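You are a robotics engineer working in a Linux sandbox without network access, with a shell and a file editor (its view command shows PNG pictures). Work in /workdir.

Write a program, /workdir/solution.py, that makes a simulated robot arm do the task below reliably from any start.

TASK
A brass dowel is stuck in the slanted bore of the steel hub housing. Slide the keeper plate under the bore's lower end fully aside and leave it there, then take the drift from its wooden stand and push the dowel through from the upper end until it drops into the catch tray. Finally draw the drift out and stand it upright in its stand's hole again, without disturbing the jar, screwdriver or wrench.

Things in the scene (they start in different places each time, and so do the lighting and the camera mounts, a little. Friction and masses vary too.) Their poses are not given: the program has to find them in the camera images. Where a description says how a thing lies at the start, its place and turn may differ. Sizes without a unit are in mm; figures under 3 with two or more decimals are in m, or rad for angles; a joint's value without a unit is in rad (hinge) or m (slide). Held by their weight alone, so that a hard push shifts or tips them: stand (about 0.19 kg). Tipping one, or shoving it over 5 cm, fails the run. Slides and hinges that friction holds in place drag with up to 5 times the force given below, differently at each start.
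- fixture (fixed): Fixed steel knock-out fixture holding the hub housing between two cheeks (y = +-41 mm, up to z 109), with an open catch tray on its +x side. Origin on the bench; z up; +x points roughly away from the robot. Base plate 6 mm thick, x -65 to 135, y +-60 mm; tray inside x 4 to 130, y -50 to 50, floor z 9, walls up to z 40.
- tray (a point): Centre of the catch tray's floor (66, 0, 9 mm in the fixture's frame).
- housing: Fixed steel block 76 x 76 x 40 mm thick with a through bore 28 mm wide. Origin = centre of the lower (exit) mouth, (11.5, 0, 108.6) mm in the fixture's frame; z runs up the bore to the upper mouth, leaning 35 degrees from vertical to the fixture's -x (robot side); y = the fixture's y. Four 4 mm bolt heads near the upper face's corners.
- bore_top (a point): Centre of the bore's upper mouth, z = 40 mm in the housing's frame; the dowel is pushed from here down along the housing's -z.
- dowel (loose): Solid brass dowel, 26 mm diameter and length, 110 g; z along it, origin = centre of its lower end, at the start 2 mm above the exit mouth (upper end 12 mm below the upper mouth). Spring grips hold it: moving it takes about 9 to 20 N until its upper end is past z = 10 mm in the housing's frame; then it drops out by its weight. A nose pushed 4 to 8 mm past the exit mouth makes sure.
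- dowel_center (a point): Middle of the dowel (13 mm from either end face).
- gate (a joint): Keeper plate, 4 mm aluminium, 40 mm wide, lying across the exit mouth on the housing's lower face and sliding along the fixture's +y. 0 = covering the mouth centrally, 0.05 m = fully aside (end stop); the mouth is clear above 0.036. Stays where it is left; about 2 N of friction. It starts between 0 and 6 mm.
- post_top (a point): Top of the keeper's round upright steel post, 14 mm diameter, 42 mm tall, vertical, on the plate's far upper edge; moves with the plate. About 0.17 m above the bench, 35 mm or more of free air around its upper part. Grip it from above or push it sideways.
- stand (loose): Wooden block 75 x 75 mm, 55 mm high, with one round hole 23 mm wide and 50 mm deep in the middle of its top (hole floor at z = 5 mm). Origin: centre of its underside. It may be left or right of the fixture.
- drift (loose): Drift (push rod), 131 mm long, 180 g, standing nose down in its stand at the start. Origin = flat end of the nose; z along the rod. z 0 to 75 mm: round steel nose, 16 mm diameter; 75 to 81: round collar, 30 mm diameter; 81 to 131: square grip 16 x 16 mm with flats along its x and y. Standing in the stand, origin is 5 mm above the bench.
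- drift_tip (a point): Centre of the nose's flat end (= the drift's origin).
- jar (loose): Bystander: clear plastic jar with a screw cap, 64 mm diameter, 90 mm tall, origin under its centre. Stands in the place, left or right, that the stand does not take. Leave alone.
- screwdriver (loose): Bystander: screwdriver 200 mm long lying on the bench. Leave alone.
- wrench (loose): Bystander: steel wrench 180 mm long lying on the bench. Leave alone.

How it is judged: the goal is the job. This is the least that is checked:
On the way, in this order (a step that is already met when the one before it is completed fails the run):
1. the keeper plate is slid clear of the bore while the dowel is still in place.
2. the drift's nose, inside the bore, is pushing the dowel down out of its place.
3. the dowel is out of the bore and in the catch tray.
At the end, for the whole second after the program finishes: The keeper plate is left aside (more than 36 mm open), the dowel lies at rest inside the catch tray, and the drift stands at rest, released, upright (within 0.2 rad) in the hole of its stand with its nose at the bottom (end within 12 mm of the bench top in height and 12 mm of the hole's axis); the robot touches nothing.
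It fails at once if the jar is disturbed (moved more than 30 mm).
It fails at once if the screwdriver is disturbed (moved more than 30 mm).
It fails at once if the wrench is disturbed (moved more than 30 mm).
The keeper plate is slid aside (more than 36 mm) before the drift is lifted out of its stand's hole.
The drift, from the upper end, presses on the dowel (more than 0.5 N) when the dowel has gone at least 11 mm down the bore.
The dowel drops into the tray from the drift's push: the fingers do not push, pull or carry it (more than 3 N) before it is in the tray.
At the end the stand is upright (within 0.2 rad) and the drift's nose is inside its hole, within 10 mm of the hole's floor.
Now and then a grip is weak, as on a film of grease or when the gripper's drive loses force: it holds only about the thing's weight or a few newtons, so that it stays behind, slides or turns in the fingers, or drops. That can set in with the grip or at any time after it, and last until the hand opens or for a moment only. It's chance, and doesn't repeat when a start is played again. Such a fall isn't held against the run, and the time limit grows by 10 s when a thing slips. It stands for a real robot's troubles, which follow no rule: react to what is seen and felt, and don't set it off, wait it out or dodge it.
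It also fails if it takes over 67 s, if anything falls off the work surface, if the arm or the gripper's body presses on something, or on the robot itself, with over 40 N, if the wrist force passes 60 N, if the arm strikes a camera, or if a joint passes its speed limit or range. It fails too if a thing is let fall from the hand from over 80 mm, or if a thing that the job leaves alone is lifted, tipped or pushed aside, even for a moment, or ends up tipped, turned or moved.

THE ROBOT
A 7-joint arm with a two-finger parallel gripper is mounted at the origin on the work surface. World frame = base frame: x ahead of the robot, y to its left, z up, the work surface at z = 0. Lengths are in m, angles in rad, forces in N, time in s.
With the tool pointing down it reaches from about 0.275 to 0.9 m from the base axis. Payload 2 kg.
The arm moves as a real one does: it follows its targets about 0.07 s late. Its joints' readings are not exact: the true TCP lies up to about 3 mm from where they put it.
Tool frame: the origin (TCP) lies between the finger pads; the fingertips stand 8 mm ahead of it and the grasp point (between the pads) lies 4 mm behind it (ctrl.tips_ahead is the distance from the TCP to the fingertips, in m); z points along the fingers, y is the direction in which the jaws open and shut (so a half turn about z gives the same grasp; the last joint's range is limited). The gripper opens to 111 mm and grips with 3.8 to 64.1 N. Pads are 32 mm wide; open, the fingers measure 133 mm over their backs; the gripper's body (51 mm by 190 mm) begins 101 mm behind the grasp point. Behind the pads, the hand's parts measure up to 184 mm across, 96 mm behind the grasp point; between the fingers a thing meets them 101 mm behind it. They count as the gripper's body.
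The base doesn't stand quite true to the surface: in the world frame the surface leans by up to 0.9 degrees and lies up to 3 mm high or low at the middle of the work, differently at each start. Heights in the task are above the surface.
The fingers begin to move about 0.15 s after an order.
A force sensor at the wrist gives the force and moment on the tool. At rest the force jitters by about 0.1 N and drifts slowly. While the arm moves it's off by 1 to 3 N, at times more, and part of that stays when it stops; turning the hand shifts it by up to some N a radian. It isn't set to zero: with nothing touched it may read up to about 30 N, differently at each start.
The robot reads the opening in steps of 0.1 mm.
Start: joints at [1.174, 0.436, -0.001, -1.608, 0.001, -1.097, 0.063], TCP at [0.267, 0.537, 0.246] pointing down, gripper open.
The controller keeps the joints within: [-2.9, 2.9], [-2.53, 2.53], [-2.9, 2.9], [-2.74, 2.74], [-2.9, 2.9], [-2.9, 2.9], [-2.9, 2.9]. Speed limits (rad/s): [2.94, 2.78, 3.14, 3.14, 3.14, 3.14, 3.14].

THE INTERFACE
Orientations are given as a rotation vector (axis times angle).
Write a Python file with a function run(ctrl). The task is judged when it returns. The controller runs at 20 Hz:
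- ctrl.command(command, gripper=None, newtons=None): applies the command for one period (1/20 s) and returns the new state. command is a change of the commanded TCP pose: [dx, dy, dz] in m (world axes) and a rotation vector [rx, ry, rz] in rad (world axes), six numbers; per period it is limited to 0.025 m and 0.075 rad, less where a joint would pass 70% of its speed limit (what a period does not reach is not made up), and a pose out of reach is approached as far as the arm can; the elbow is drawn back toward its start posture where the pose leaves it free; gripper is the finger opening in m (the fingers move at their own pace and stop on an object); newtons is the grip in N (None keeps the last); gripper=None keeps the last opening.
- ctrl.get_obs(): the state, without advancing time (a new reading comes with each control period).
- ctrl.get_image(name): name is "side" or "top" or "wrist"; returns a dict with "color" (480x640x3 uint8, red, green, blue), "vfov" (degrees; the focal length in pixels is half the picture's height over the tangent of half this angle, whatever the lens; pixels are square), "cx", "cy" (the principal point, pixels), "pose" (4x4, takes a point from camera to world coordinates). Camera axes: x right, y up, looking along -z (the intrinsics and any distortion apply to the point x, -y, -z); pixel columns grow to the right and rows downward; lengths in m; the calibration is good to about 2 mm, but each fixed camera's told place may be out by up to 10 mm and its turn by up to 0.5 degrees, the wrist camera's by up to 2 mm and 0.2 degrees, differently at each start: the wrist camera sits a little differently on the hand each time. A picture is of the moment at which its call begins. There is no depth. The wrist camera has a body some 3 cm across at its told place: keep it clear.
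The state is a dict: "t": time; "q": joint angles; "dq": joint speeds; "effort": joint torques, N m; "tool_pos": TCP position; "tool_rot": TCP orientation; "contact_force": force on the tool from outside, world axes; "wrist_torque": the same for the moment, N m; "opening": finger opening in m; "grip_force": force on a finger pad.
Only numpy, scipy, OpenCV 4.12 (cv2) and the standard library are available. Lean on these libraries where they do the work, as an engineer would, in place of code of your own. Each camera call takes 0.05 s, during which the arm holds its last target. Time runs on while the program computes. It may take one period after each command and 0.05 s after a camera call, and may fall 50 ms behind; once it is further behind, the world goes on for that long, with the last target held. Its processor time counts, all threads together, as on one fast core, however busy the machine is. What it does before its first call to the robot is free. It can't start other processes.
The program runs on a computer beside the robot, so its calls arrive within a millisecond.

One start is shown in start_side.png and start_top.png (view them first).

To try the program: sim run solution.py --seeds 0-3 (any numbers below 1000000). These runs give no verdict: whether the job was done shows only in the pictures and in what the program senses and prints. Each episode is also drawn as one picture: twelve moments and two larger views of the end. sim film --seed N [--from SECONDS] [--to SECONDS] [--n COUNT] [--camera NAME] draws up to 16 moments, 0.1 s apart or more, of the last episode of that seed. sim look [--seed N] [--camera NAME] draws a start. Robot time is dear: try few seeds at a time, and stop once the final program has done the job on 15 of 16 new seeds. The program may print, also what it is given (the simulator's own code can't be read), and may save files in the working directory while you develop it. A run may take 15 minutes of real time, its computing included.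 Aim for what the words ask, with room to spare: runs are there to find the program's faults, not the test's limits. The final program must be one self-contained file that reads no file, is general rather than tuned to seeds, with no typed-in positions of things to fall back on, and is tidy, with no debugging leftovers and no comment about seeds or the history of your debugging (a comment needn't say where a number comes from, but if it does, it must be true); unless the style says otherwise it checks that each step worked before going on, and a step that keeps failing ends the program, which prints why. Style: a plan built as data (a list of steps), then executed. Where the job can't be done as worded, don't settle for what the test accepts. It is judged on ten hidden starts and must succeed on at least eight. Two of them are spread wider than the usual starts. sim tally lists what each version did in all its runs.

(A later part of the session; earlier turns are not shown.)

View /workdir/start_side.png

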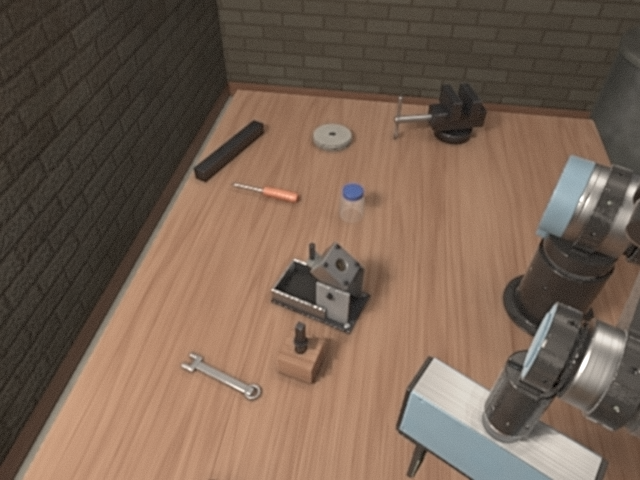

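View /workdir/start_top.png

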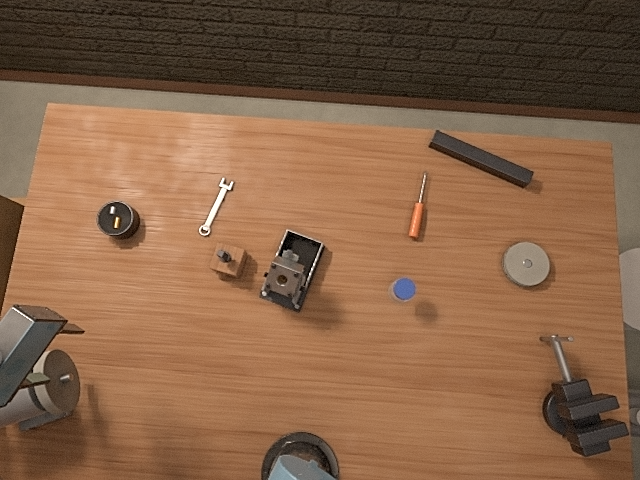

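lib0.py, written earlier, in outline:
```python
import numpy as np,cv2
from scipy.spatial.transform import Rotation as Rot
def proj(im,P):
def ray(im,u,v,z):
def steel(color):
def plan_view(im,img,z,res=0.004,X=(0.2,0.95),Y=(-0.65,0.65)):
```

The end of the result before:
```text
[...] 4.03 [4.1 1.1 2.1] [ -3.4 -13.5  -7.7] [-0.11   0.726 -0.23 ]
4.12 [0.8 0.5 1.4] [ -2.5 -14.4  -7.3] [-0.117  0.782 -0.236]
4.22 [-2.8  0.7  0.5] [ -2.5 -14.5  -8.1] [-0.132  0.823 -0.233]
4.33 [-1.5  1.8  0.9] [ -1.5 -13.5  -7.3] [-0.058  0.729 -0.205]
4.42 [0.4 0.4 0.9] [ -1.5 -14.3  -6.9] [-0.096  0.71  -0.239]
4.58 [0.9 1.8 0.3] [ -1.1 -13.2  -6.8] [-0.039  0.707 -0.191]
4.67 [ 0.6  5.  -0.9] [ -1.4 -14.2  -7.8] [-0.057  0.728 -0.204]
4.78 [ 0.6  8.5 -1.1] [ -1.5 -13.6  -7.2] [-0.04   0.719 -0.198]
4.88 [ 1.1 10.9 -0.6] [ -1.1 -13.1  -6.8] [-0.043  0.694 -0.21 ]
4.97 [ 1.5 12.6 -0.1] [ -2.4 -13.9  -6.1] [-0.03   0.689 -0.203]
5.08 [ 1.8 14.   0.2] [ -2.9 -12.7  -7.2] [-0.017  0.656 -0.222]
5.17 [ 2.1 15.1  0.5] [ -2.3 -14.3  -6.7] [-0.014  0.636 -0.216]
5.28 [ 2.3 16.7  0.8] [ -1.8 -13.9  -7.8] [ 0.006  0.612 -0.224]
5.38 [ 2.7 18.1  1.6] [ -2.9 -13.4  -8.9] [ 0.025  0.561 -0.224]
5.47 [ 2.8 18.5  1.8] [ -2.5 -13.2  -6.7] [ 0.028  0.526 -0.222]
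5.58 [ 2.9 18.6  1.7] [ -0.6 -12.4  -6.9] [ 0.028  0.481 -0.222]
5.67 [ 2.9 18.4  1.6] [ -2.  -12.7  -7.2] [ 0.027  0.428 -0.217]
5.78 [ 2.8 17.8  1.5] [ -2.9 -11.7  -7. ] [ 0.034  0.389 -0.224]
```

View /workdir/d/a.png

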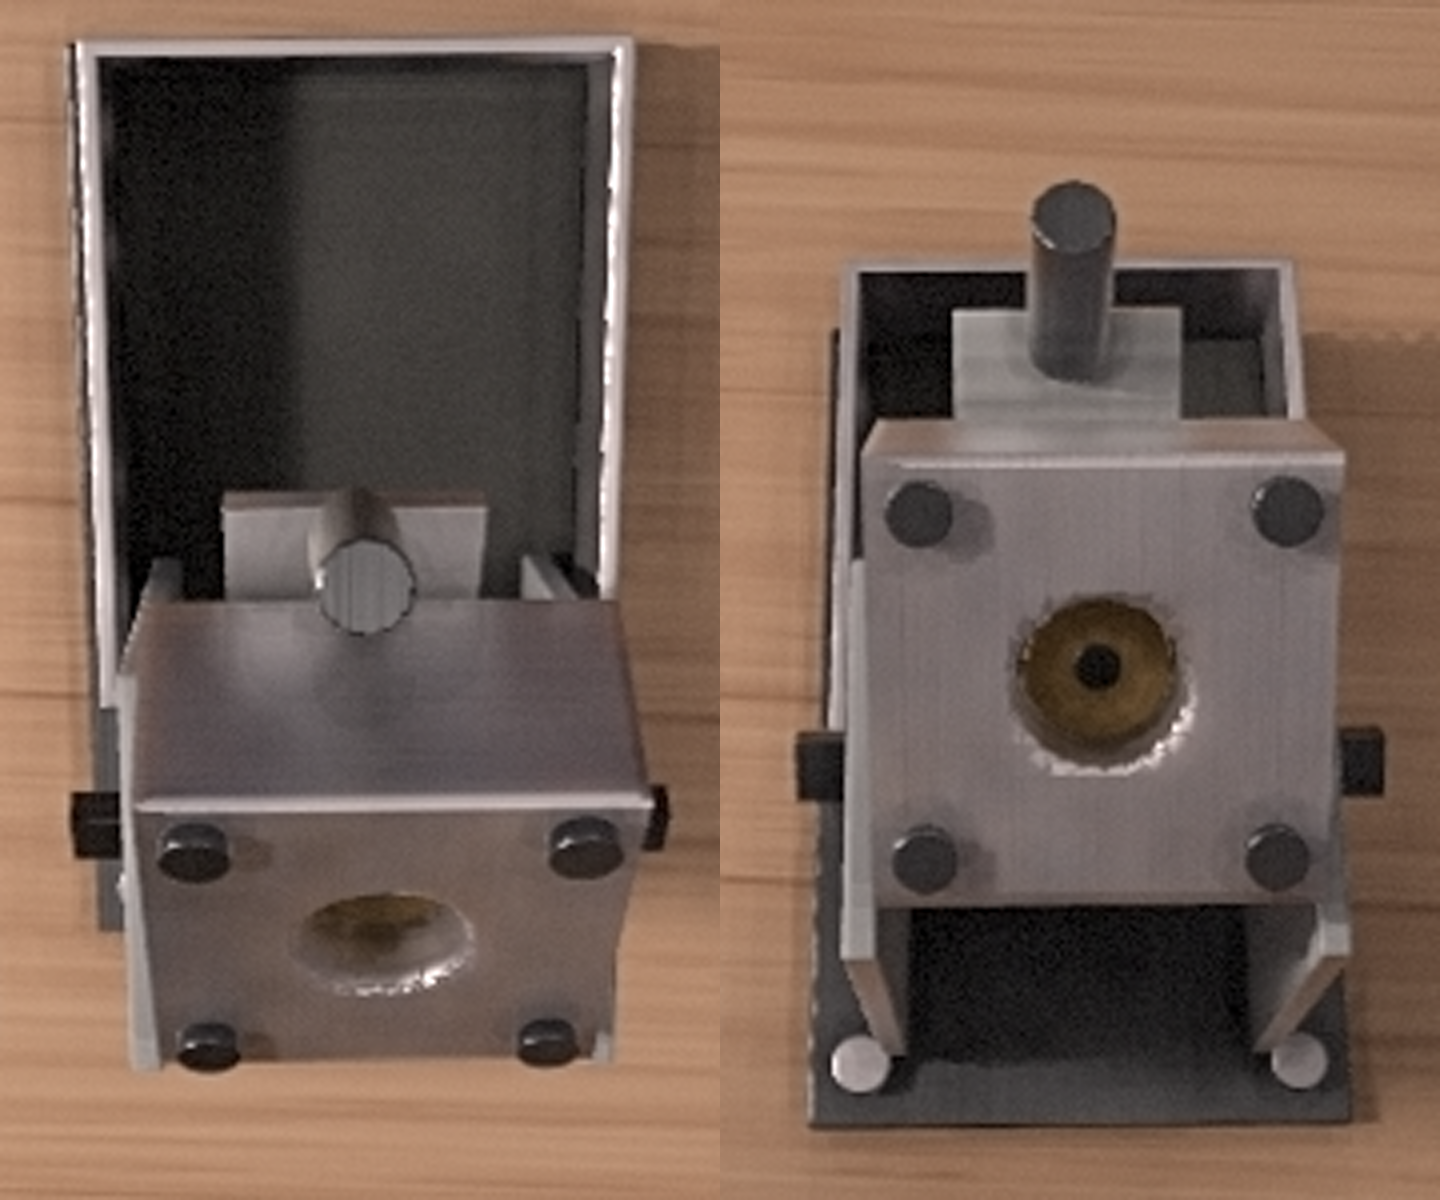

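```bash
cd /workdir; python3 -c "
from lib0 import *
import pickle
from scipy.optimize import least_squares as ls
np.set_printoptions(precision=1,suppress=True)
D=pickle.load(open('d/p1_35022.pkl','rb'))
pts=dict(b1=(195,850,919,511),b2=(586,845,1289,509),b3=(209,1048,924,857),b4=(548,1043,1278,856),post=(366,586,1074,215),pl1=(222,508,952,309),pl2=(487,507,1181,308),t1=(98,57,860,272),t2=(614,55,1282,269),h1=(135,803,862,460),h2=(652,798,1344,457),to2=(635,36,1294,259))
W={}
for k,p in pts.items():
  a=np.array(p[:2])/4-.375+[245,80];b=(np.array(p[2:])-[720,0])/4-.375+[245,80]
  r=ls(lambda P:np.r_[proj(D['f0'],P)-a,proj(D['f1'],P)-b],[.57,-.08,.1]);W[k]=r.x;print(k,r.x*1e3,r.fun)
c=sum(W['b%d'%i] for i in range(1,5))/4;d=W['b1']+W['b3']-W['b2']-W['b4'];yaw=np.arctan2(-d[0],d[1]);F=Rot.from_euler('z',yaw);H=Rot.from_euler('y',-35,degrees=True);e=np.array([.0115,0,.1086])
o=c-F.apply(e+H.apply([0,0,.044]));print(o*1e3,yaw)
for k in W:q=F.inv().apply(W[k]-o);print(k,q*1e3,H.inv().apply(q-e)*1e3)
"
```

```text
b1 [577.8 -49.2 158.8] [ 0. -0. -0. -0.]
b2 [ 581.5 -107.2  158.3] [ 0.5  0.  -0.6  0. ]
b3 [530.8 -51.8 125.6] [ 0.1 -0.  -0.1 -0. ]
b4 [ 534.3 -109.9  124.6] [ 0.6  0.  -0.6  0. ]
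post [622.3 -71.2 176.2] [ 0.1  0.  -0.1  0. ]
pl1 [626.1 -50.5 140.7] [ 0.2 -0.  -0.3 -0. ]
pl2 [628.3 -90.5 140.7] [ 0.4  0.  -0.4  0. ]
t1 [696.3 -20.2  41.4] [ 0.8 -0.  -0.9 -0. ]
t2 [ 701.8 -119.4   42.2] [ 1.2  0.  -1.5  0.1]
h1 [585.2 -40.  160.9] [-0.4  0.   0.4  0. ]
h2 [ 590.  -115.7  160.6] [ 0.4  0.  -0.4  0. ]
to2 [ 705.6 -123.    41. ] [ 0.8  0.  -0.9  0.1]
[569.8 -78.7  -2.8] 0.06229559296201597
b1 [  9.8  28.9 161.6] [29.  28.9 44.4]
b2 [  9.9 -29.2 161.1] [ 28.8 -29.2  43.9]
b3 [-37.3  29.2 128.4] [-28.6  29.2  44.2]
b4 [-37.4 -28.9 127.4] [-29.2 -28.9  43.4]
post [ 52.8   4.2 179. ] [74.2  4.2 33.9]
pl1 [ 57.9  24.6 143.5] [58.  24.6  2. ]
pl2 [ 57.7 -15.5 143.5] [ 57.9 -15.5   2.1]
t1 [129.9  50.5  44.2] [  60.1   50.5 -120.6]
t2 [129.2 -48.9  44.9] [  59.9  -48.9 -119.7]
h1 [ 17.8  37.6 163.7] [36.8 37.6 41.5]
h2 [ 17.8 -38.2 163.4] [ 36.6 -38.2  41.3]
to2 [132.8 -52.7  43.8] [  62.2  -52.7 -122.7]
```

```bash
cd /workdir; cat > part1.py <<'E'
"""Knock a brass dowel out of a slanted bore with a drift, then put the drift back.

The job is the list PLAN at the end of this file; execute() works through it.
Units are m, rad, N and s; a pose is a 4x4 matrix.
"""
from collections import Counter, namedtuple
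from itertools import product

import cv2
import numpy as np
from scipy.optimize import least_squares
from scipy.spatial.transform import Rotation

MM = 1e-3
X, Y, Z = np.eye(3)


# ---------------------------------------------------------------- geometry

def shift(x=0.0, y=0.0, z=0.0):
    pose = np.eye(4)
    pose[:3, 3] = x, y, z
    return pose


def turn(rotvec):
    pose = np.eye(4)
    pose[:3, :3] = Rotation.from_rotvec(rotvec).as_matrix()
    return pose


def placed(pose, position):
    pose = pose.copy()
    pose[:3, 3] = position
    return pose


def inv(pose):
    return np.linalg.inv(pose)


def apply(pose, points):
    return np.asarray(points) @ pose[:3, :3].T + pose[:3, 3]


def rotvec_between(start, end):
    return Rotation.from_matrix(end[:3, :3] @ start[:3, :3].T).as_rotvec()


def bearing(vector):
    return np.arctan2(vector[1], vector[0])


def angle_between(a, b):
    return np.arccos(np.clip(a @ b, -1, 1))


def unit(vectors):
    return vectors / (np.linalg.norm(vectors, axis=-1, keepdims=True) + 1e-12)


def grid(xs, ys, zs):
    return np.stack(np.meshgrid(xs, ys, zs), -1).reshape(-1, 3)


def span(half, step):
    return np.arange(-half, half + step / 2, step)


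FLIP = turn(np.pi * X)


def hand_pose(position, yaw=0.0, lean=0.0):
    """Fingers down with the camera side facing yaw, then swung toward it by lean."""
    return shift(*position) @ turn(yaw * Z) @ turn(-lean * Y) @ FLIP


# ---------------------------------------------------------------- the things

BORE_LEAN = np.radians(35)
HOUSING = shift(11.5 * MM, 0, 108.6 * MM) @ turn(-BORE_LEAN * Y)
BORE_LENGTH = 40 * MM
DOWEL_TOP = 28 * MM
POST_TOP = np.array([53.5, 0, 176]) * MM
POST_RADIUS = 7 * MM
GATE_STOP = 50 * MM
STAND_HEIGHT = 55 * MM
HOLE_FLOOR = 5 * MM
COLLAR_TOP = 81 * MM
GRIP_WIDTH = 16 * MM

# Edge samples in a thing's own frame. Where `dark` is set, the darker side of
# the edge is known: it is the inside of the curve.
Edges = namedtuple("Edges", "points tangents inside dark")


def join(*parts):
    return Edges(*map(np.concatenate, zip(*parts)))


def keep(edges, mask):
    return Edges(*(field[mask] for field in edges))


def segment(a, b, inside=None, step=4 * MM):
    a, b = np.asarray(a, float), np.asarray(b, float)
    n = max(1, round(np.linalg.norm(b - a) / step))
    points = a + (np.arange(n)[:, None] + 0.5) / n * (b - a)
    return Edges(points, np.tile(unit(b - a), (n, 1)),
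                 np.tile(a if inside is None else inside, (n, 1)), np.full(n, inside is not None))


def polyline(corners_mm, pose=np.eye(4), step=4 * MM):
    corners = apply(pose, np.array(corners_mm) * MM)
    return join(*(segment(a, b, step=step) for a, b in zip(corners, corners[1:])))


def ring(radius, z, n=20):
    a = np.arange(n) * 2 * np.pi / n
    return np.c_[radius * np.cos(a), radius * np.sin(a), np.full(n, z)]


def circle(pose, radius, n, dark):
    rim = ring(radius, 0, n)
    return Edges(apply(pose, rim), unit(np.cross(Z, rim)) @ pose[:3, :3].T,
                 np.tile(pose[:3, 3], (n, 1)), np.full(n, dark))


def cylinder(radius, z0, z1):
    return np.r_[ring(radius, z0), ring(radius, z1)]


def outline(solids, view, pose, step=2 * MM):
    """Outer contour of a dark thing made of convex solids, as the view sees it."""
    pixels = [view.project(apply(pose, solid)).astype(np.float32) for solid in solids]
    hulls = [cv2.convexHull(p, returnPoints=False)[:, 0] for p in pixels]
    parts = []
    for i, (solid, hull) in enumerate(zip(solids, hulls)):
        edges = join(*(segment(solid[a], solid[b], solid.mean(0), step)
                       for a, b in zip(hull, np.roll(hull, 1))))
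        others = [pixels[j][hulls[j]] for j in range(len(solids)) if j != i]
        free = [all(cv2.pointPolygonTest(other, tuple(uv), True) < -1 for other in others)
                for uv in view.project(apply(pose, edges.points))]
        parts.append(keep(edges, np.array(free)))
    return join(*parts)


def behind_box(eye, points, low, high):
    """Which points the axis-aligned box hides from the eye."""
    rays = points - eye + 1e-12
    t = np.sort([(low - eye) / rays, (high - eye) / rays], axis=0)
    enter, leave = t[0].max(1), t[1].min(1)
    return (enter < leave) & (enter < 0.99)


FIXTURE_EDGES = join(
    *(circle(HOUSING @ shift(x * MM, y * MM, 43 * MM), 5.3 * MM, 14, True)
      for x, y in product((-29, 29), repeat=2)),
    polyline([(38, 38, 40), (-38, 38, 40), (-38, -38, 40), (38, -38, 40)], HOUSING),
    polyline([(50, 50, 40), (130, 50, 40), (130, -50, 40), (50, -50, 40)], step=6 * MM),
    polyline([(-35, 60, 6), (-65, 60, 6), (-65, -60, 6), (-35, -60, 6)], step=6 * MM))

KEEPER_EDGES = join(
    circle(shift(*POST_TOP), POST_RADIUS, 20, False),
    polyline([(44, 20, 0), (57, 20, 0)], HOUSING, 1.5 * MM),
    polyline([(44, -20, 0), (57, -20, 0)], HOUSING, 1.5 * MM))

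DRIFT_SOLIDS = [cylinder(8 * MM, 0, 75 * MM), cylinder(15 * MM, 75 * MM, COLLAR_TOP),
                grid([-8, 8], [-8, 8], [81, 131]) * MM]
DRIFT_END = polyline([(8, 8, 131), (-8, 8, 131), (-8, -8, 131), (8, -8, 131), (8, 8, 131)],
                     step=3 * MM)


def fixture_edges(view, pose):
    to_housing = inv(HOUSING)
    eye = apply(to_housing @ inv(pose), view.eye)
    hidden = behind_box(eye, apply(to_housing, FIXTURE_EDGES.points),
                        np.array([-38, -38, 0]) * MM, np.array([38, 38, 40]) * MM)
    return keep(FIXTURE_EDGES, ~hidden)


def keeper_edges(view, pose):
    return KEEPER_EDGES


def seated_drift_edges(view, pose):
    """The part of the drift that sticks out of the stand or the bore."""
    return join(outline(DRIFT_SOLIDS[1:], view, pose), DRIFT_END)


# ---------------------------------------------------------------- vision

class View:
    """One calibrated picture."""

    def __init__(self, image):
        self.color = image["color"]
        self.pose = np.asarray(image["pose"])
        self.eye = self.pose[:3, 3]
        self.focal = self.color.shape[0] / 2 / np.tan(np.radians(image["vfov"]) / 2)
        self.centre = np.array([image["cx"], image["cy"]])
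        self.log_red = np.log(self.color[..., 0].astype(np.float32) + 20)
        self.gradients = {}

    def project(self, points):
        c = (points - self.eye) @ self.pose[:3, :3]
        return self.centre + self.focal * c[..., :2] / c[..., 2:] * (-1, 1)

    @staticmethod
    def sample(picture, uv):
        return cv2.remap(picture, uv.astype(np.float32), None, cv2.INTER_LINEAR)

    def normals(self, edges, pose):
        """Pixels of the edge samples and their outward normals in the picture."""
        uv = self.project(apply(pose, edges.points))
        along = unit(self.project(apply(pose, edges.points + MM * edges.tangents)) - uv)
        normal = along[:, ::-1] * (1, -1)
        outward = uv - self.project(apply(pose, edges.inside))
        return uv, normal * np.where((normal * outward).sum(1) < 0, -1, 1)[:, None]

    def contrast(self, uv, normal, dark, blur):
        """Brightness step across each edge sample (rows) at its trial pixels (columns)."""
        if blur not in self.gradients:
            smooth = cv2.GaussianBlur(self.log_red, (0, 0), blur)
            self.gradients[blur] = cv2.merge(
                [cv2.Sobel(smooth, -1, *d, scale=(blur + 0.6) / 4) for d in ((1, 0), (0, 1))])
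        step = np.einsum("ijk,ik->ij", self.sample(self.gradients[blur], uv), normal)
        return np.where(dark[:, None], step, np.abs(step))

    def greyness(self):
        """0 on wood and brass, 1 on steel."""
        c = cv2.GaussianBlur(self.color.astype(np.float32), (0, 0), 0.8)
        warmth = (c[..., 0] - c[..., 2]) / (c.sum(2) + 40)
        return np.clip((0.8 - warmth / np.median(warmth[160:400:4, 100:540:4])) / 0.45, 0, 1)

    def darkness(self):
        """0 where as bright as the surroundings, 1 where far darker."""
        red = self.color[..., 0].copy()
        around = np.maximum(cv2.medianBlur(red, 41), 1).astype(np.float32)
        return np.clip((0.75 - red / around) / 0.35, 0, 1)


def search(views, model, poses, offsets, blur=1.6):
    """The pose, moved by one of the offsets, whose edges best match the pictures."""
    best, best_score = None, -np.inf
    for pose in poses:
        score = 0
        for view in views:
            edges = model(view, pose)
            if len(edges.points) < 10:
                continue
            _, normal = view.normals(edges, pose)
            uv = view.project(apply(pose, edges.points)[:, None] + offsets)
            steps = view.contrast(uv, normal, edges.dark, blur)
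            score = score + np.tanh(steps / 0.3).sum(0) / np.sqrt(len(steps))
        if np.max(score) > best_score:
            best, best_score = shift(*offsets[np.argmax(score)]) @ pose, np.max(score)
    return best


def refine(views, model, start, freedom, reaches=(5, 3, 2)):
    """Fit the model's edges to the pictures.

    freedom: how far the start pose may be out, along and about its own axes.
    Returns the pose and the share of edge samples that lie on an edge in the pictures.
    """
    def pose_of(p):
        p = p * freedom
        return start @ shift(*p[:3]) @ turn(p[3:])

    def misses(p):
        pose = pose_of(p)
        return np.concatenate([((view.project(apply(pose, points)) - uv) * normal).sum(1)
                               for view, points, uv, normal in matches])

    p = np.zeros(6)
    for reach in reaches:
        matches, total = [], 0
        trials = span(reach, 0.25)
        for view in views:
            edges = model(view, pose_of(p))
            if len(edges.points) < 10:
                return start, 0.0
            uv, normal = view.normals(edges, pose_of(p))
            uv = uv[:, None] + trials[:, None] * normal[:, None]
            steps = view.contrast(uv, normal, edges.dark, 0.7)
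            rows, peak = np.arange(len(steps)), steps.argmax(1)
            found = (steps[rows, peak] > 0.07) & (peak > 0) & (peak < len(trials) - 1)
            matches.append((view, edges.points[found], uv[rows, peak][found], normal[found]))
            total += len(rows)
        p = least_squares(lambda p: np.r_[misses(p), 0.7 * p], p, loss="soft_l1",
                          f_scale=0.5, max_nfev=12).x
    return pose_of(p), np.sum(np.abs(misses(p)) < 1.2) / total


class PlanView:
    """Resamples a fixed camera's picture onto a level plane over the arm's workspace."""

    def __init__(self, view, height, cell):
        self.view, self.cell = view, cell
        xs, ys = np.arange(0.15, 0.9, cell), span(0.65, cell)
        self.points = np.stack(np.broadcast_arrays(xs[:, None], ys, height), -1)
        self.pixels = view.project(self.points)

    def of(self, picture):
        return self.view.sample(picture, self.pixels)

    def kernel_axes(self, half, yaw=0.0):
        g = np.arange(-round(half / self.cell), round(half / self.cell) + 1) * self.cell
        x, y = np.meshgrid(g, g, indexing="ij")
        return x * np.cos(yaw) + y * np.sin(yaw), y * np.cos(yaw) - x * np.sin(yaw)

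    @staticmethod
    def mean(plan, mask):
        return cv2.filter2D(plan, -1, np.float32(mask / mask.sum()))

    def peak(self, score):
        at = np.unravel_index(score.argmax(), score.shape)
        return score[at], self.points[at]


def spot_fixture(top):
    """Rough pose of the fixture: a steel rectangle the size of its base plate."""
    plan = PlanView(top, 25 * MM, 4 * MM)
    grey = plan.of(top.greyness())
    found = []
    for yaw in np.radians(span(60, 3)):
        u, v = np.abs(plan.kernel_axes(0.145, yaw))
        plate = (u < 0.1) & (v < 0.06)
        border = (u < 0.12) & (v < 0.08) & ~plate
        score, centre = plan.peak(plan.mean(grey, plate) - plan.mean(grey, border))
        found.append((score, shift(*centre[:2]) @ turn(yaw * Z) @ shift(-35 * MM)))
    return max(found, key=lambda f: f[0])
E
cat > viz.py <<'E'
from part1 import *
import pickle,glob,time
np.set_printoptions(precision=2,suppress=True,linewidth=160)
def draw(view,items,size=130,k=3,c=None):
    uvs=[view.project(apply(p,m(view,p).points)) for m,p in items]
    c=(np.mean(uvs[0],0) if c is None else np.array(c)).round()
    M=np.array([[k,0,k*(size-c[0])],[0,k,k*(size-c[1])]],float)
    o=cv2.warpAffine(view.color[...,::-1],M,(2*size*k,2*size*k),flags=cv2.INTER_CUBIC)
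    for uv in uvs:
        for q in uv: cv2.circle(o,tuple(((q-c+size)*k*8).round().astype(int)),8,(0,255,0),-1,cv2.LINE_AA,3)
    return o
def show(T): return np.r_[T[:3,3]*1e3,Rotation.from_matrix(T[:3,:3]).as_rotvec(degrees=True)]
def tile(O,n,f='d/a.png'):
    while len(O)%n:O.append(O[0]*0)
    cv2.imwrite(f,np.vstack([np.hstack(O[i:i+n]) for i in range(0,len(O),n)]))
E
cat > t1.py <<'E'
from viz import *
O=[];O2=[]
for f in sorted(glob.glob('d/p1_*')):
    D=pickle.load(open(f,'rb'));V={n:View(D[n]) for n in ['top','f0','f1','s0','s1']}
    t=time.time();s,F0=spot_fixture(V['top']);t1=time.time()
    F=search([V['f1']],fixture_edges,[F0@turn(a*Z) for a in np.radians([-3,0,3])],grid(span(.03,.002),span(.03,.002),[0]));t2=time.time()
    F=search([V['f1'],V['f0']],fixture_edges,[F@turn(a*Z) for a in np.radians([-1.5,0,1.5])],grid(span(.008,.002),span(.002,.002),span(.01,.002)));t2=time.time()
    fr=np.array([.01,.01,.01,.006,.006,.05])
    F2,q=refine([V['f0'],V['f1']],fixture_edges,F,fr);t3=time.time()
    print(show(F0),show(F),show(F2),q,t1-t,t2-t1,t3-t2)
    for n in ['f0','f1']:
        Fs,qs=refine([V[n]],fixture_edges,F2,fr);print('  ',n,(apply(inv(F2)@Fs@HOUSING,[0,0,.04])-apply(HOUSING,[0,0,.04]))*1e3,qs)
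    K=search([V['f0']],keeper_edges,[F2],span(.06,.001)[:,None]*F2[:3,1])
    K,qk=refine([V['f0'],V['f1']],keeper_edges,K,np.array([.002,.005,.002,0,0,0]));print('  K',show(inv(F2)@K),qk)
    O+=[draw(V[n],[(fixture_edges,F2),(keeper_edges,K)],150,3) for n in ['f0','f1']]
    t=time.time();d0=shift(*D['coarse'][3:5],.005)
    d=search([V['s0']],seated_drift_edges,[d0@turn(a*Z) for a in np.radians(np.arange(0,90,15))],grid(span(.03,.002),span(.03,.002),[0]))
    d=search([V['s0'],V['s1']],seated_drift_edges,[d@turn(a*Z) for a in np.radians(np.arange(0,90,10))],grid(span(.004,.001),span(.004,.001),span(.01,.002)))
    d2,q=refine([V['s0'],V['s1']],seated_drift_edges,d,np.array([.005,.005,.005,.01,.01,.3]));print('  D',show(d0),show(d),show(d2),q,time.time()-t)
    O2+=[draw(V[n],[(seated_drift_edges,d2)],45,5) for n in ['s0','s1']]
tile(O[:4],2);tile(O2,4,'d/b.png')
E
python3 t1.py
```

View /workdir/d/a.png

View /workdir/d/b.png

```text
[596.19 -44.94   0.     0.     0.   -15.  ] [586.19 -46.94   2.     0.     0.   -13.5 ] [586.17 -45.44   0.73   0.53  -0.17 -13.32] 0.7063953488372093 0.27619314193725586 0.07667303085327148 0.02000713348388672
   f0 [-1.27  0.48 -2.62] 0.8780487804878049
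   f1 [ 0.64 -0.54 -1.84] 0.9222222222222223
  K [ 1.3   0.71 -0.89 -0.    0.    0.  ] 0.8157894736842105
  D [488. 368.   5.   0.   0.   0.] [479. 366.   3.   0.   0.  60.] [479.06 367.68   2.39   0.69  -0.31  61.48] 0.7870967741935484 0.2160322666168213
[592.71 -75.18   0.     0.     0.   -18.  ] [586.71 -73.18   4.     0.     0.   -16.5 ] [587.39 -72.63   3.57   0.03   0.1  -16.08] 0.7222222222222222 0.2478621006011963 0.05652642250061035 0.018355607986450195
   f0 [-0.88  0.4  -1.37] 0.8282208588957055
   f1 [ 0.4  -0.47 -0.8 ] 0.9050279329608939
  K [ 1.44  4.24 -0.85  0.   -0.    0.  ] 0.8289473684210527
  D [596. 344.   5.   0.   0.   0.] [590. 347.   9.   0.   0.  30.] [588.37 346.61   8.66   0.08   0.59  28.84] 0.779874213836478 0.16295194625854492
[571.05 -87.83   0.     0.     0.     3.  ] [569.05 -77.83   0.     0.     0.     4.5 ] [570.24 -77.46  -0.47   0.48  -0.89   3.8 ] 0.8157894736842105 0.24948930740356445 0.05638289451599121 0.01818680763244629
   f0 [-1.05  0.18 -2.11] 0.901840490797546
   f1 [ 0.16 -0.15 -0.17] 0.88268156424581
  K [ 1.86  4.12 -1.61  0.   -0.    0.  ] 0.8289473684210527
  D [510. 198.   5.   0.   0.   0.] [511. 210.   3.   0.   0.  60.] [512.17 210.45   1.21  -0.34  -0.96  65.54] 0.8896103896103896 0.16559314727783203
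[592.19 164.94   0.     0.     0.    15.  ] [600.19 156.94   0.     0.     0.    16.5 ] [598.21 158.54   0.57   0.33   0.54  16.52] 0.7755102040816326 0.25800442695617676 0.05919146537780762 0.019017457962036133
   f0 [-0.44  0.37 -0.82] 0.9207317073170732
   f1 [ 0.7  -0.64 -1.72] 0.8715083798882681
  K [ 1.99  5.66 -0.93  0.    0.   -0.  ] 0.75
  D [ 468. -290.    5.    0.    0.    0.] [ 481. -305.    7.    0.    0.   85.] [ 478.4  -304.89    6.48    1.02    0.95   88.51] 0.8175182481751825 0.1567063331604004
```

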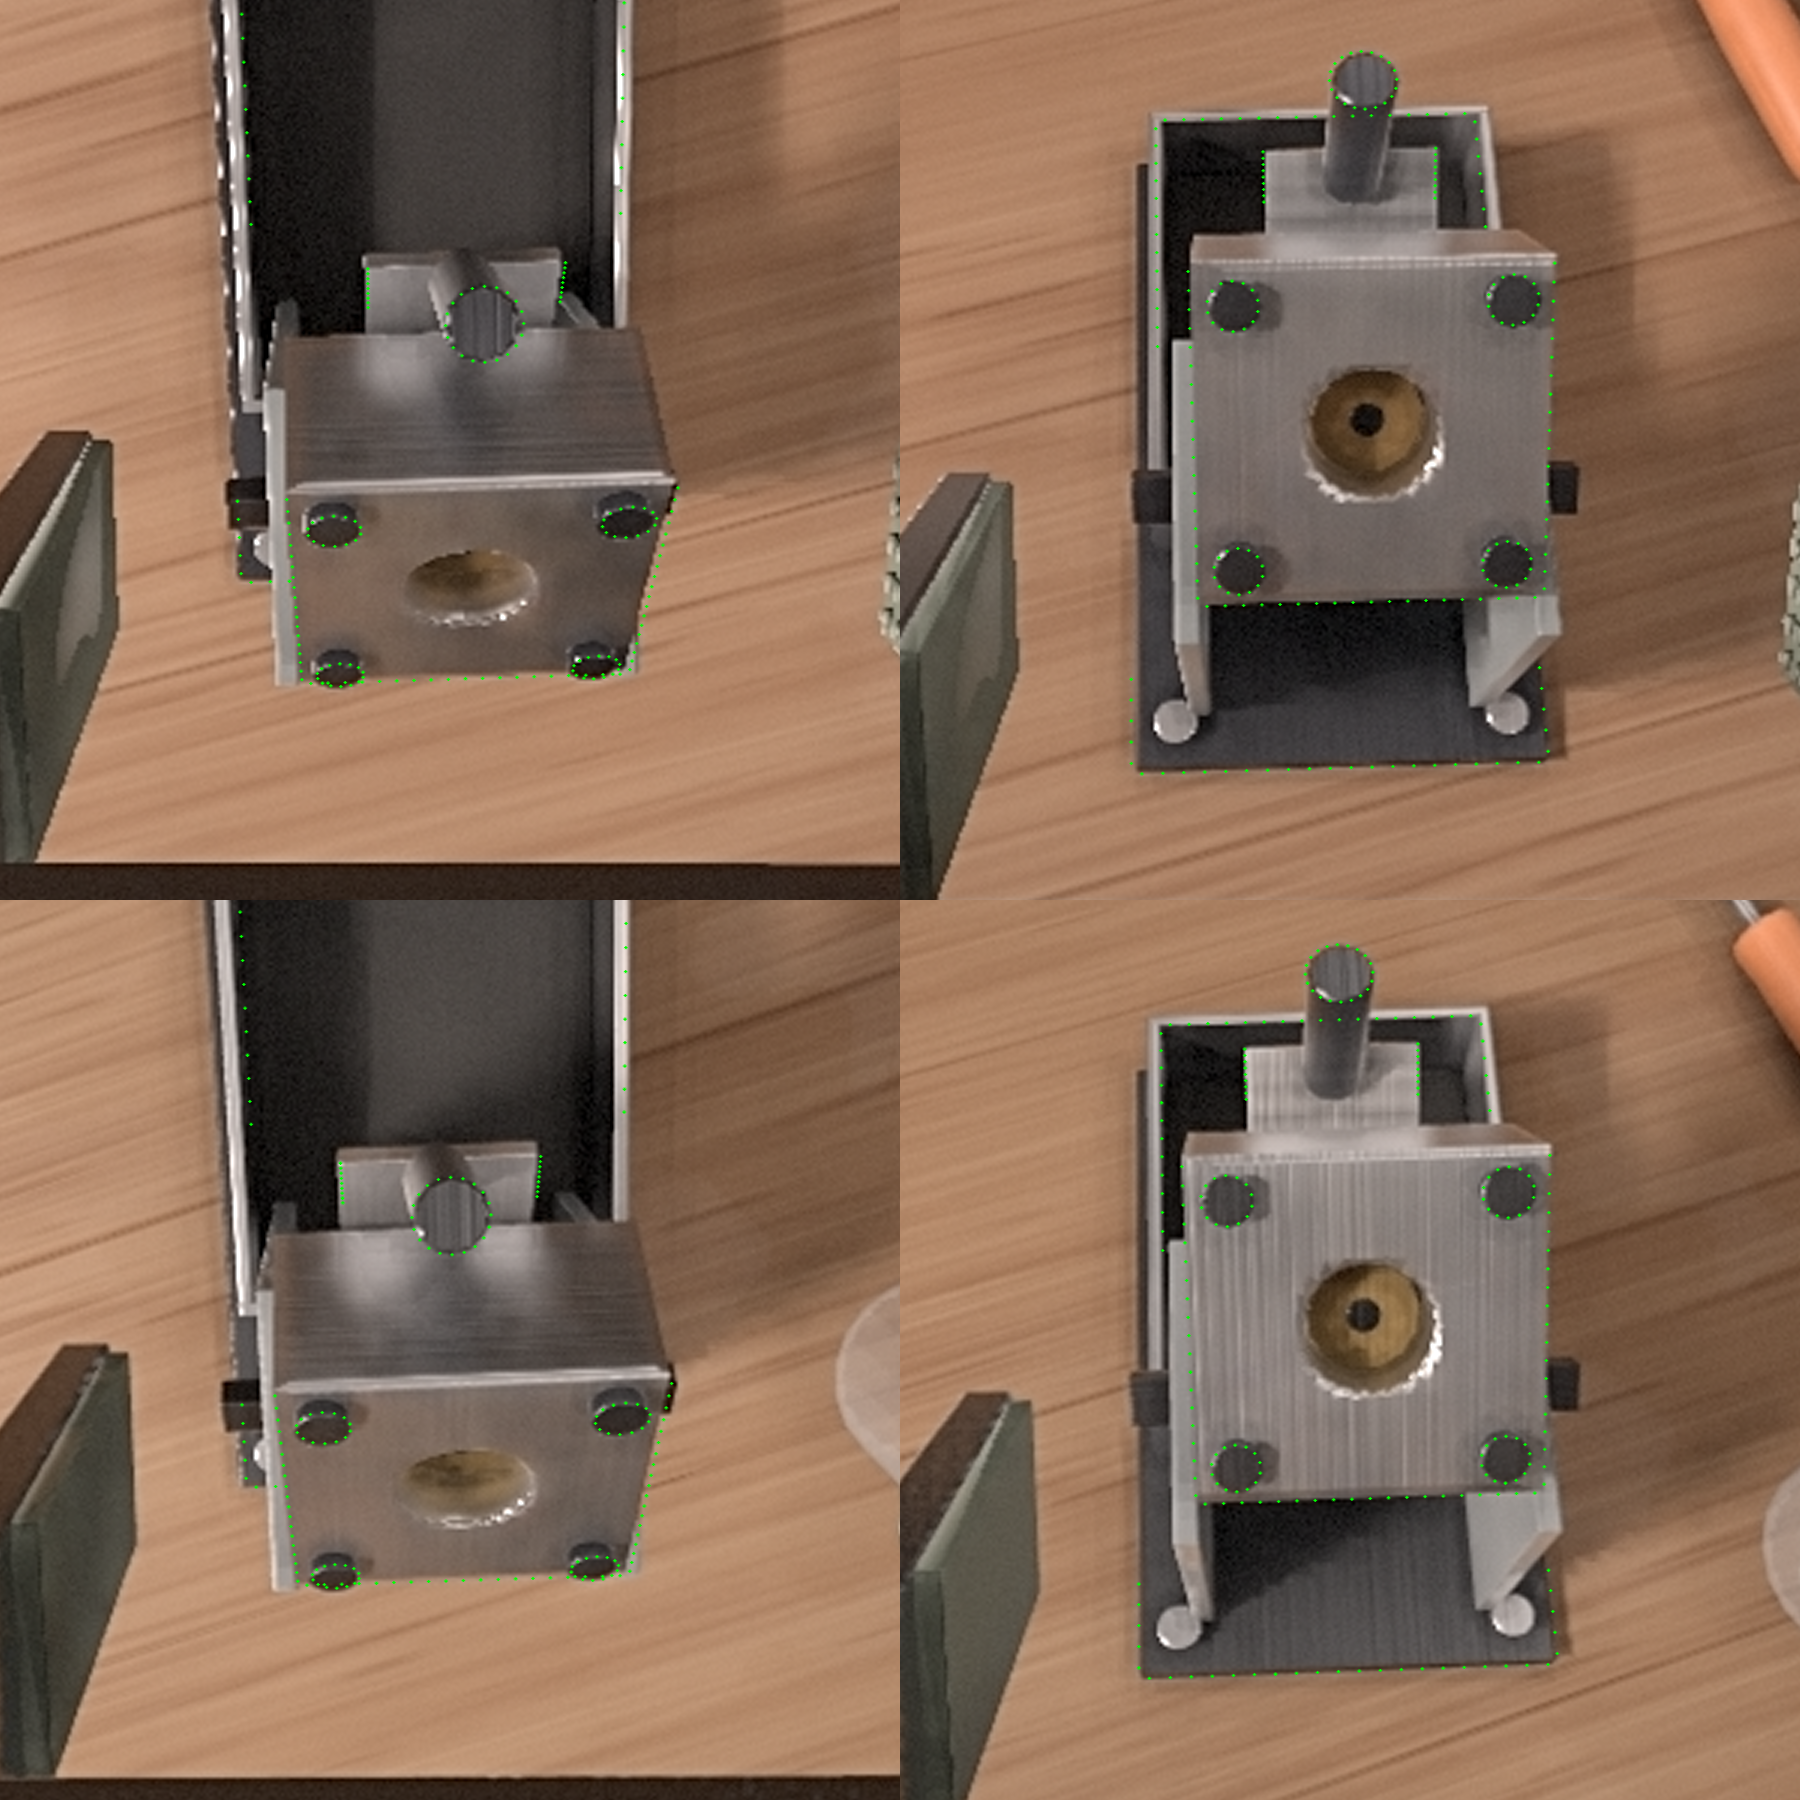

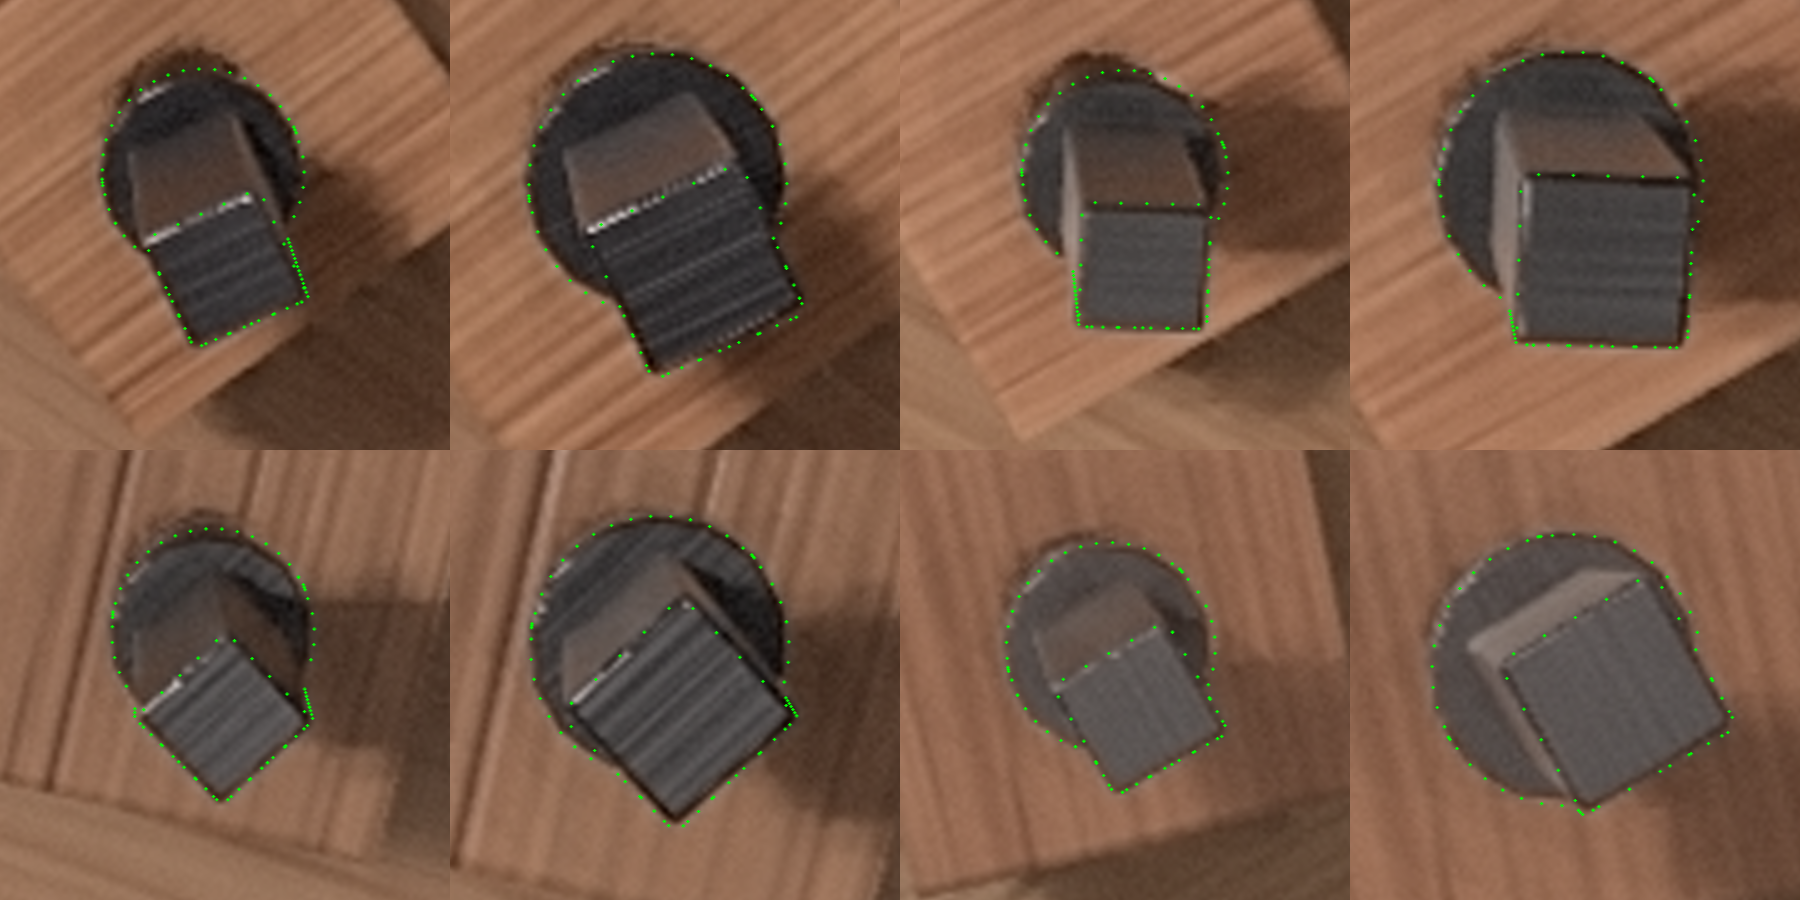

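```bash
cd /workdir; sed -i 's/POST_TOP = np.array(\[53.5, 0, 176\])/POST_TOP = np.array([54.5, 0, 175])/; s/y \* MM, 43 \* MM), 5.3/y * MM, 42.3 * MM), 5.3/' part1.py
cat >> part1.py <<'E'


def spot_standing_drift(top, side):
    """Rough pose of the drift: a dark rod, seen by both cameras, with wood all round it."""
    plan = PlanView(top, 95 * MM, 2 * MM)
    radius = np.hypot(*plan.kernel_axes(0.045))
    around = (radius > 0.032) & (radius < 0.042)
    dark = plan.of(top.darkness())
    steel_near = cv2.dilate(cv2.blur(plan.of(top.greyness()), (7, 7)), np.uint8(around))
    from_above = plan.mean(dark, radius < 0.013) - plan.mean(dark, around) - steel_near
    side_dark = side.darkness()
    from_aside = np.mean([cv2.dilate(PlanView(side, z * MM, 2 * MM).of(side_dark),
                                     np.uint8(radius < 0.02)) for z in (75, 100, 125)], axis=0)
    score, centre = plan.peak(from_above * (0.5 + 0.5 * from_aside))
    return score, shift(*centre[:2], HOLE_FLOOR)
E
cat > part2.py <<'E'


# ---------------------------------------------------------------- the arm

PERIOD = 0.05
JOINT_SPEED_LIMITS = np.array([2.94, 2.78, 3.14, 3.14, 3.14, 3.14, 3.14])


class Trouble(Exception):
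    """A step did not work; the message says why."""


class Arm:
    """Smooth moves, guarded pushes and pictures."""

    def __init__(self, ctrl):
        self.ctrl = ctrl
        self.obs = ctrl.get_obs()
        self.target = self.pose

    @property
    def pose(self):
        return shift(*self.obs["tool_pos"]) @ turn(self.obs["tool_rot"])

    @property
    def force(self):
        return np.array(self.obs["contact_force"])

    @property
    def opening(self):
        return self.obs["opening"]

    def look(self, camera="wrist"):
        return View(self.ctrl.get_image(camera))

    def step(self, target, **fingers):
        change = np.r_[target[:3, 3] - self.target[:3, 3], rotvec_between(self.target, target)]
        self.obs = self.ctrl.command(change, **fingers)
        self.target = target

    def wait(self, seconds):
        for _ in range(round(seconds / PERIOD)):
            self.step(self.target)

    def fingers(self, opening, newtons=None, wait=True):
        self.step(self.target, gripper=opening, newtons=newtons)
        if wait:
            self.wait(0.25)
            for _ in range(40):
                before = self.opening
                self.wait(PERIOD)
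                if abs(self.opening - before) < 0.15 * MM:
                    break

    def move(self, *poses, speed=0.35, spin=1.0, settle=True):
        """Move through the poses, rounding the corners."""
        poses = np.array([self.target, *poses])
        legs = [max(np.linalg.norm(b[:3, 3] - a[:3, 3]) / speed,
                    np.linalg.norm(rotvec_between(a, b)) / spin, PERIOD)
                for a, b in zip(poses, poses[1:])]
        times = np.r_[0, np.cumsum(legs)]
        path = interp1d(times, np.c_[times, poses[:, :3, 3]], axis=0)
        attitude = Slerp(times, Rotation.from_matrix(poses[:, :3, :3]))
        ramp = np.clip(0.5 * np.sqrt(times[-1]), 0.15, 0.5)
        window = np.linspace(0, ramp, 21)
        clock, pace = 0.0, 1.0
        while clock < times[-1] + ramp:
            strain = np.max(np.abs(self.obs["dq"]) / JOINT_SPEED_LIMITS)
            pace = max(0.2, pace * 0.75) if strain > 0.52 else min(1.0, pace * 1.1)
            clock += pace * PERIOD
            along, *position = np.average(path(np.clip(clock - window, 0, times[-1])),
                                          axis=0, weights=np.hanning(23)[1:-1] ** 0.5)
            self.step(shift(*position) @ turn(attitude(min(along, times[-1])).as_rotvec()))
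        if settle:
            self.settle()

    def settle(self):
        """Let the arm come to rest, and make up for motion that the controller dropped."""
        goal = self.target
        for _ in range(3):
            self.wait(0.2)
            off = np.linalg.norm(goal[:3, 3] - self.obs["tool_pos"])
            if off < 2.5 * MM and np.linalg.norm(rotvec_between(self.pose, goal)) < 0.012:
                return
            self.wait(0.1)
            self.target = self.pose
            self.move(goal, speed=0.1, spin=0.4, settle=False)
        raise Trouble("the arm does not reach its goal")

    def push(self, direction, distance, speed, limit, zero=None):
        """Go straight on; returns False if a force above the limit stops the hand first."""
        start = self.target
        zero = self.force if zero is None else zero
        steps = max(1, int(np.ceil(distance / (speed * PERIOD))))
        for gone in np.arange(1, steps + 1) / steps * distance:
            self.step(shift(*direction * gone) @ start)
            if np.linalg.norm(self.force - zero) > limit:
                return False
        return True
E
sed -i 's/^from scipy.optimize/from scipy.interpolate import interp1d\nfrom scipy.optimize/; s/import Rotation$/import Rotation, Slerp/' part1.py
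cat > rec.py <<'E'
import pickle,os,traceback
class Rec:
    def __init__(s,c,hook=None): s.c=c;s.log=[];s.ims=[];s.tips_ahead=c.tips_ahead;s.hook=hook;s.o=c.get_obs();s.marks=[]
    def get_obs(s): return s.c.get_obs()
    def command(s,cmd,**k):
        if s.hook:k=s.hook(s,k)
        s.o=s.c.command(cmd,**k);s.log.append((s.o,cmd,k));return s.o
    def get_image(s,n):
        im=s.c.get_image(n);s.ims.append(dict(im,name=n,obs=s.o,mark=s.marks[-1][1] if s.marks else ''));return im
    def save(s,tag):
        f='d/%s_%d.pkl'%(tag,abs(int(s.ims[0]['pose'][0,3]*1e6)));pickle.dump(dict(log=s.log,ims=s.ims,marks=s.marks),open(f,'wb'));print(f)
E
cat > probe2.py <<'E'
for f in ['part1.py','part2.py','rec.py']:exec(open(f).read())
np.set_printoptions(precision=2,suppress=True,linewidth=160)
def run(c):
    c=Rec(c)
    try:go(c)
    except Exception:print(traceback.format_exc())
    c.save('p2')
def go(c):
    a=Arm(c)
    def mark(n):c.marks.append((a.obs['t'],n));print(round(a.obs['t'],2),n,a.obs['q'],a.opening,a.obs['grip_force'])
    top,side=a.look('top'),a.look('side')
    _,F=spot_fixture(top);_,d=spot_standing_drift(top,side)
    a.move(F@hand_pose((-.05,0,.245),0,.45));v1=a.look()
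    F=search([v1],fixture_edges,[F@turn(x*Z) for x in np.radians([-3,0,3])],grid(span(.03,.002),span(.03,.002),[0]))
    a.move(F@hand_pose((.03,0,.225)));v0=a.look()
    F=search([v0,v1],fixture_edges,[F@turn(x*Z) for x in np.radians([-1.5,0,1.5])],grid(span(.008,.002),span(.002,.002),span(.01,.002)))
    F,q=refine([v0,v1],fixture_edges,F,np.array([.01,.01,.01,.006,.006,.05]));print(q)
    mark('keeper');a.fingers(.04,40,wait=False)
    a.move(F@hand_pose((.055,.003,.205)),F@hand_pose((.055,.003,.163)),speed=.15);z=a.force;mark('push')
    a.push(F[:3,1],.052,.04,18,z);print(a.push(F[:3,1],.016,.012,20,z));mark('pushed');a.wait(.2)
    print((inv(F)@a.pose)[:3,3]*1e3,(inv(F)@a.target)[:3,3]*1e3)
    a.move(a.target@shift(0,.008,0),a.target@shift(0,.008,-.02),F@hand_pose((.02,.045,.22)),speed=.15);a.look();mark('stand')
    b=bearing(d[:3,3]);S=d@turn(b*Z)
    a.fingers(.06,wait=False)
    a.move(S@hand_pose((-.065,0,.21)));s0=a.look()
    d=search([s0],seated_drift_edges,[d@turn(x*Z) for x in np.radians(np.arange(0,90,15))],grid(span(.03,.002),span(.03,.002),[0]))
    S=placed(S,d[:3,3]);a.move(S@hand_pose((0,0,.165)));s1=a.look()
    d=search([s0,s1],seated_drift_edges,[d@turn(x*Z) for x in np.radians(np.arange(0,90,10))],grid(span(.004,.001),span(.004,.001),span(.01,.002)))
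    d,q=refine([s0,s1],seated_drift_edges,d,np.array([.005,.005,.005,.01,.01,.3]));print(q,d[:3,3]*1e3)
    d=max((d@turn(k*np.pi/2*Z) for k in range(4)),key=lambda p:p[:3,0]@S[:3,0])
    a.move(d@hand_pose((0,0,.15)));z=a.force;mark('down');print(a.push(-d[:3,2],.057,.06,6,z));a.wait(.1)
    mark('close');a.fingers(0,60);a.look();mark('lift');G=a.target
    a.move(shift(z=.025)@G,speed=.1);a.look()
    a.move(shift(z=.075)@G,speed=.15);a.look();mark('carry')
    inh=inv(G)@d;H=F@HOUSING;sd=np.sign(apply(inv(F),d[:3,3])[1])
    at=lambda p:p@inv(inh)
    a.move(at(F@shift(-.07,sd*.1,.14)@turn(-.3*Y)),at(H@shift(z=.08)),at(H@shift(z=.052)));a.look();mark('in');z=a.force
    print(a.push(-H[:3,2],.02,.03,8,z),a.push(-H[:3,2],.038,.02,40,z));a.wait(.3);mark('through');a.look();a.look('side');a.look('top')
    print(a.push(H[:3,2],.06,.06,15,z));a.wait(.2);a.look();mark('out')
    a.move(at(F@shift(.0,0,.2)));a.look();mark('tray')
    a.move(at(F@shift(-.07,sd*.1,.18)),shift(*-.03*d[:3,0])@shift(z=.085)@G);a.look();mark('hole')
    a.move(shift(z=.06)@G);a.look();z=a.force;mark('insert');print(a.push(-Z,.052,.05,5,z),a.push(-Z,.012,.012,4,z));mark('seated')
    a.fingers(.06);a.move(shift(z=.07)@G);a.look();mark('end')
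E
sim run probe2.py --seeds 4-5
```

```text
seed 4: ran (32.21 s, 0.21 s of it while the program computed)
  peaks (forces smoothed over 0.04 s; joint_speed as a share of its limit): {'wrist_N': 18.74, 'joint_speed': 0.69}
  printed:
    0.7333333333333333
    3.61 keeper [ 0.37  0.48 -0.19 -1.62  0.1  -1.05  0.41] 0.11114199999999999 0.0
    4.76 push [ 0.3   0.57 -0.11 -1.62  0.07 -0.96  0.4 ] 0.040015999999999996 0.0
    True
    7.41 pushed [ 0.33  0.59 -0.02 -1.57  0.   -1.    0.54] 0.040138 8.921593129634857
    [ 54.58  62.95 162.88] [ 55.  71. 163.]
    8.76 stand [ 0.33  0.47 -0.02 -1.62  0.01 -1.06  0.53] 0.040015999999999996 0.0
    0.7894736842105263 [ 546.02 -270.46    5.07]
    13.61 down [-0.45  0.53  0.05 -1.7  -0.02 -0.9  -0.41] 0.060024 0.0
    True
    14.66 close [-0.43  0.6   0.03 -1.74 -0.   -0.79 -0.41] 0.060024 0.0
    15.06 lift [-0.43  0.6   0.03 -1.74 -0.   -0.79 -0.42] 0.015616 59.90748331270879
    16.71 carry [-0.42  0.51  0.02 -1.68  0.01 -0.94 -0.42] 0.015616 59.9067147061578
    19.36 in [ 0.63  0.12 -0.09 -2.4  -1.19 -0.43  1.84] 0.015616 59.907498155662324
    True True
    22.31 through [ 0.59  0.27 -0.19 -2.39 -1.61 -0.3   2.19] 0.015616 59.90792507305741
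    True
    23.66 out [ 0.68  0.12 -0.13 -2.39 -1.17 -0.43  1.82] 0.015616 59.90789734030841
    25.26 tray [ 0.23  0.32  0.05 -1.64 -0.02 -1.17  0.51] 0.015616 59.90687692043139
    27.31 hole [-0.39  0.47 -0.06 -1.73  0.05 -0.93 -0.49] 0.015616 59.90743496658979
    27.86 insert [-0.39  0.54 -0.04 -1.68  0.04 -0.91 -0.46] 0.015616 59.9071703577647
    True False
    29.66 seated [-0.4   0.61 -0.02 -1.73  0.04 -0.78 -0.45] 0.015616 59.90297734737396
    30.86 end [-0.4   0.53 -0.01 -1.68  0.03 -0.92 -0.44] 0.060024 0.0
    d/p2_368548.pkl
seed 5: ran (31.83 s, 0.33 s of it while the program computed)
  peaks (forces smoothed over 0.04 s; joint_speed as a share of its limit): {'wrist_N': 51.68, 'joint_speed': 0.69}
  printed:
    0.7167630057803468
    4.83 keeper [ 0.18  0.42 -0.17 -1.71  0.08 -1.01  0.08] 0.11114199999999999 0.0
    5.98 push [ 0.12  0.51 -0.11 -1.73  0.09 -0.9   0.09] 0.040015999999999996 0.0
    True
    8.63 pushed [ 0.18  0.51 -0.05 -1.72  0.04 -0.91  0.23] 0.040138 7.73950070142746
    [ 55.5  64.1 164. ] [ 55.  71. 163.]
    9.98 stand [ 0.16  0.39 -0.05 -1.76  0.04 -0.99  0.21] 0.040015999999999996 0.0
    0.7225806451612903 [416.74 217.36   4.3 ]
    14.43 down [ 0.66  0.37 -0.14 -2.01  0.1  -0.77  0.59] 0.060024 0.0
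    True
    15.48 close [ 0.63  0.46 -0.11 -2.06  0.11 -0.62  0.58] 0.060024 0.0
    15.88 lift [ 0.63  0.45 -0.11 -2.06  0.11 -0.62  0.58] 0.015616 59.97437059879303
    17.53 carry [ 0.64  0.33 -0.12 -2.    0.08 -0.81  0.62] 0.015616 59.974504709243774
    19.78 in [ 0.26  0.01 -0.29 -2.54 -1.94 -0.04  2.03] 0.015616 59.97482120990753
    True True
    22.73 through [-0.45  0.07  0.37 -2.57 -2.73 -0.1   2.76] 0.015738 60.075194612145424
    True
    24.08 out [-0.46 -0.13  0.33 -2.56 -2.71  0.11  2.73] 0.015616 59.97390031814575
    26.48 tray [-1.98 -0.66  1.55 -2.   -2.43  1.26  2.56] 0.015616 59.9746173620224
    28.58 hole [-1.42 -0.85  1.52 -2.36 -2.13  1.13  2.76] 0.015616 59.974345564842224
    29.13 insert [-1.51 -0.87  1.64 -2.33 -2.07  1.08  2.73] 0.015616 59.97457802295685
    False False
    29.48 seated [-1.52 -0.87  1.68 -2.34 -2.04  1.05  2.72] 0.015738 60.02248361706734
    30.48 end [-1.5  -0.84  1.63 -2.32 -2.11  1.07  2.76] 0.060024 0.0
    d/p2_346003.pkl
seed 4 drawn, picture: /workdir/pics/film_8_4.png
seed 5 drawn, picture: /workdir/pics/film_8_5.png
2 run
```

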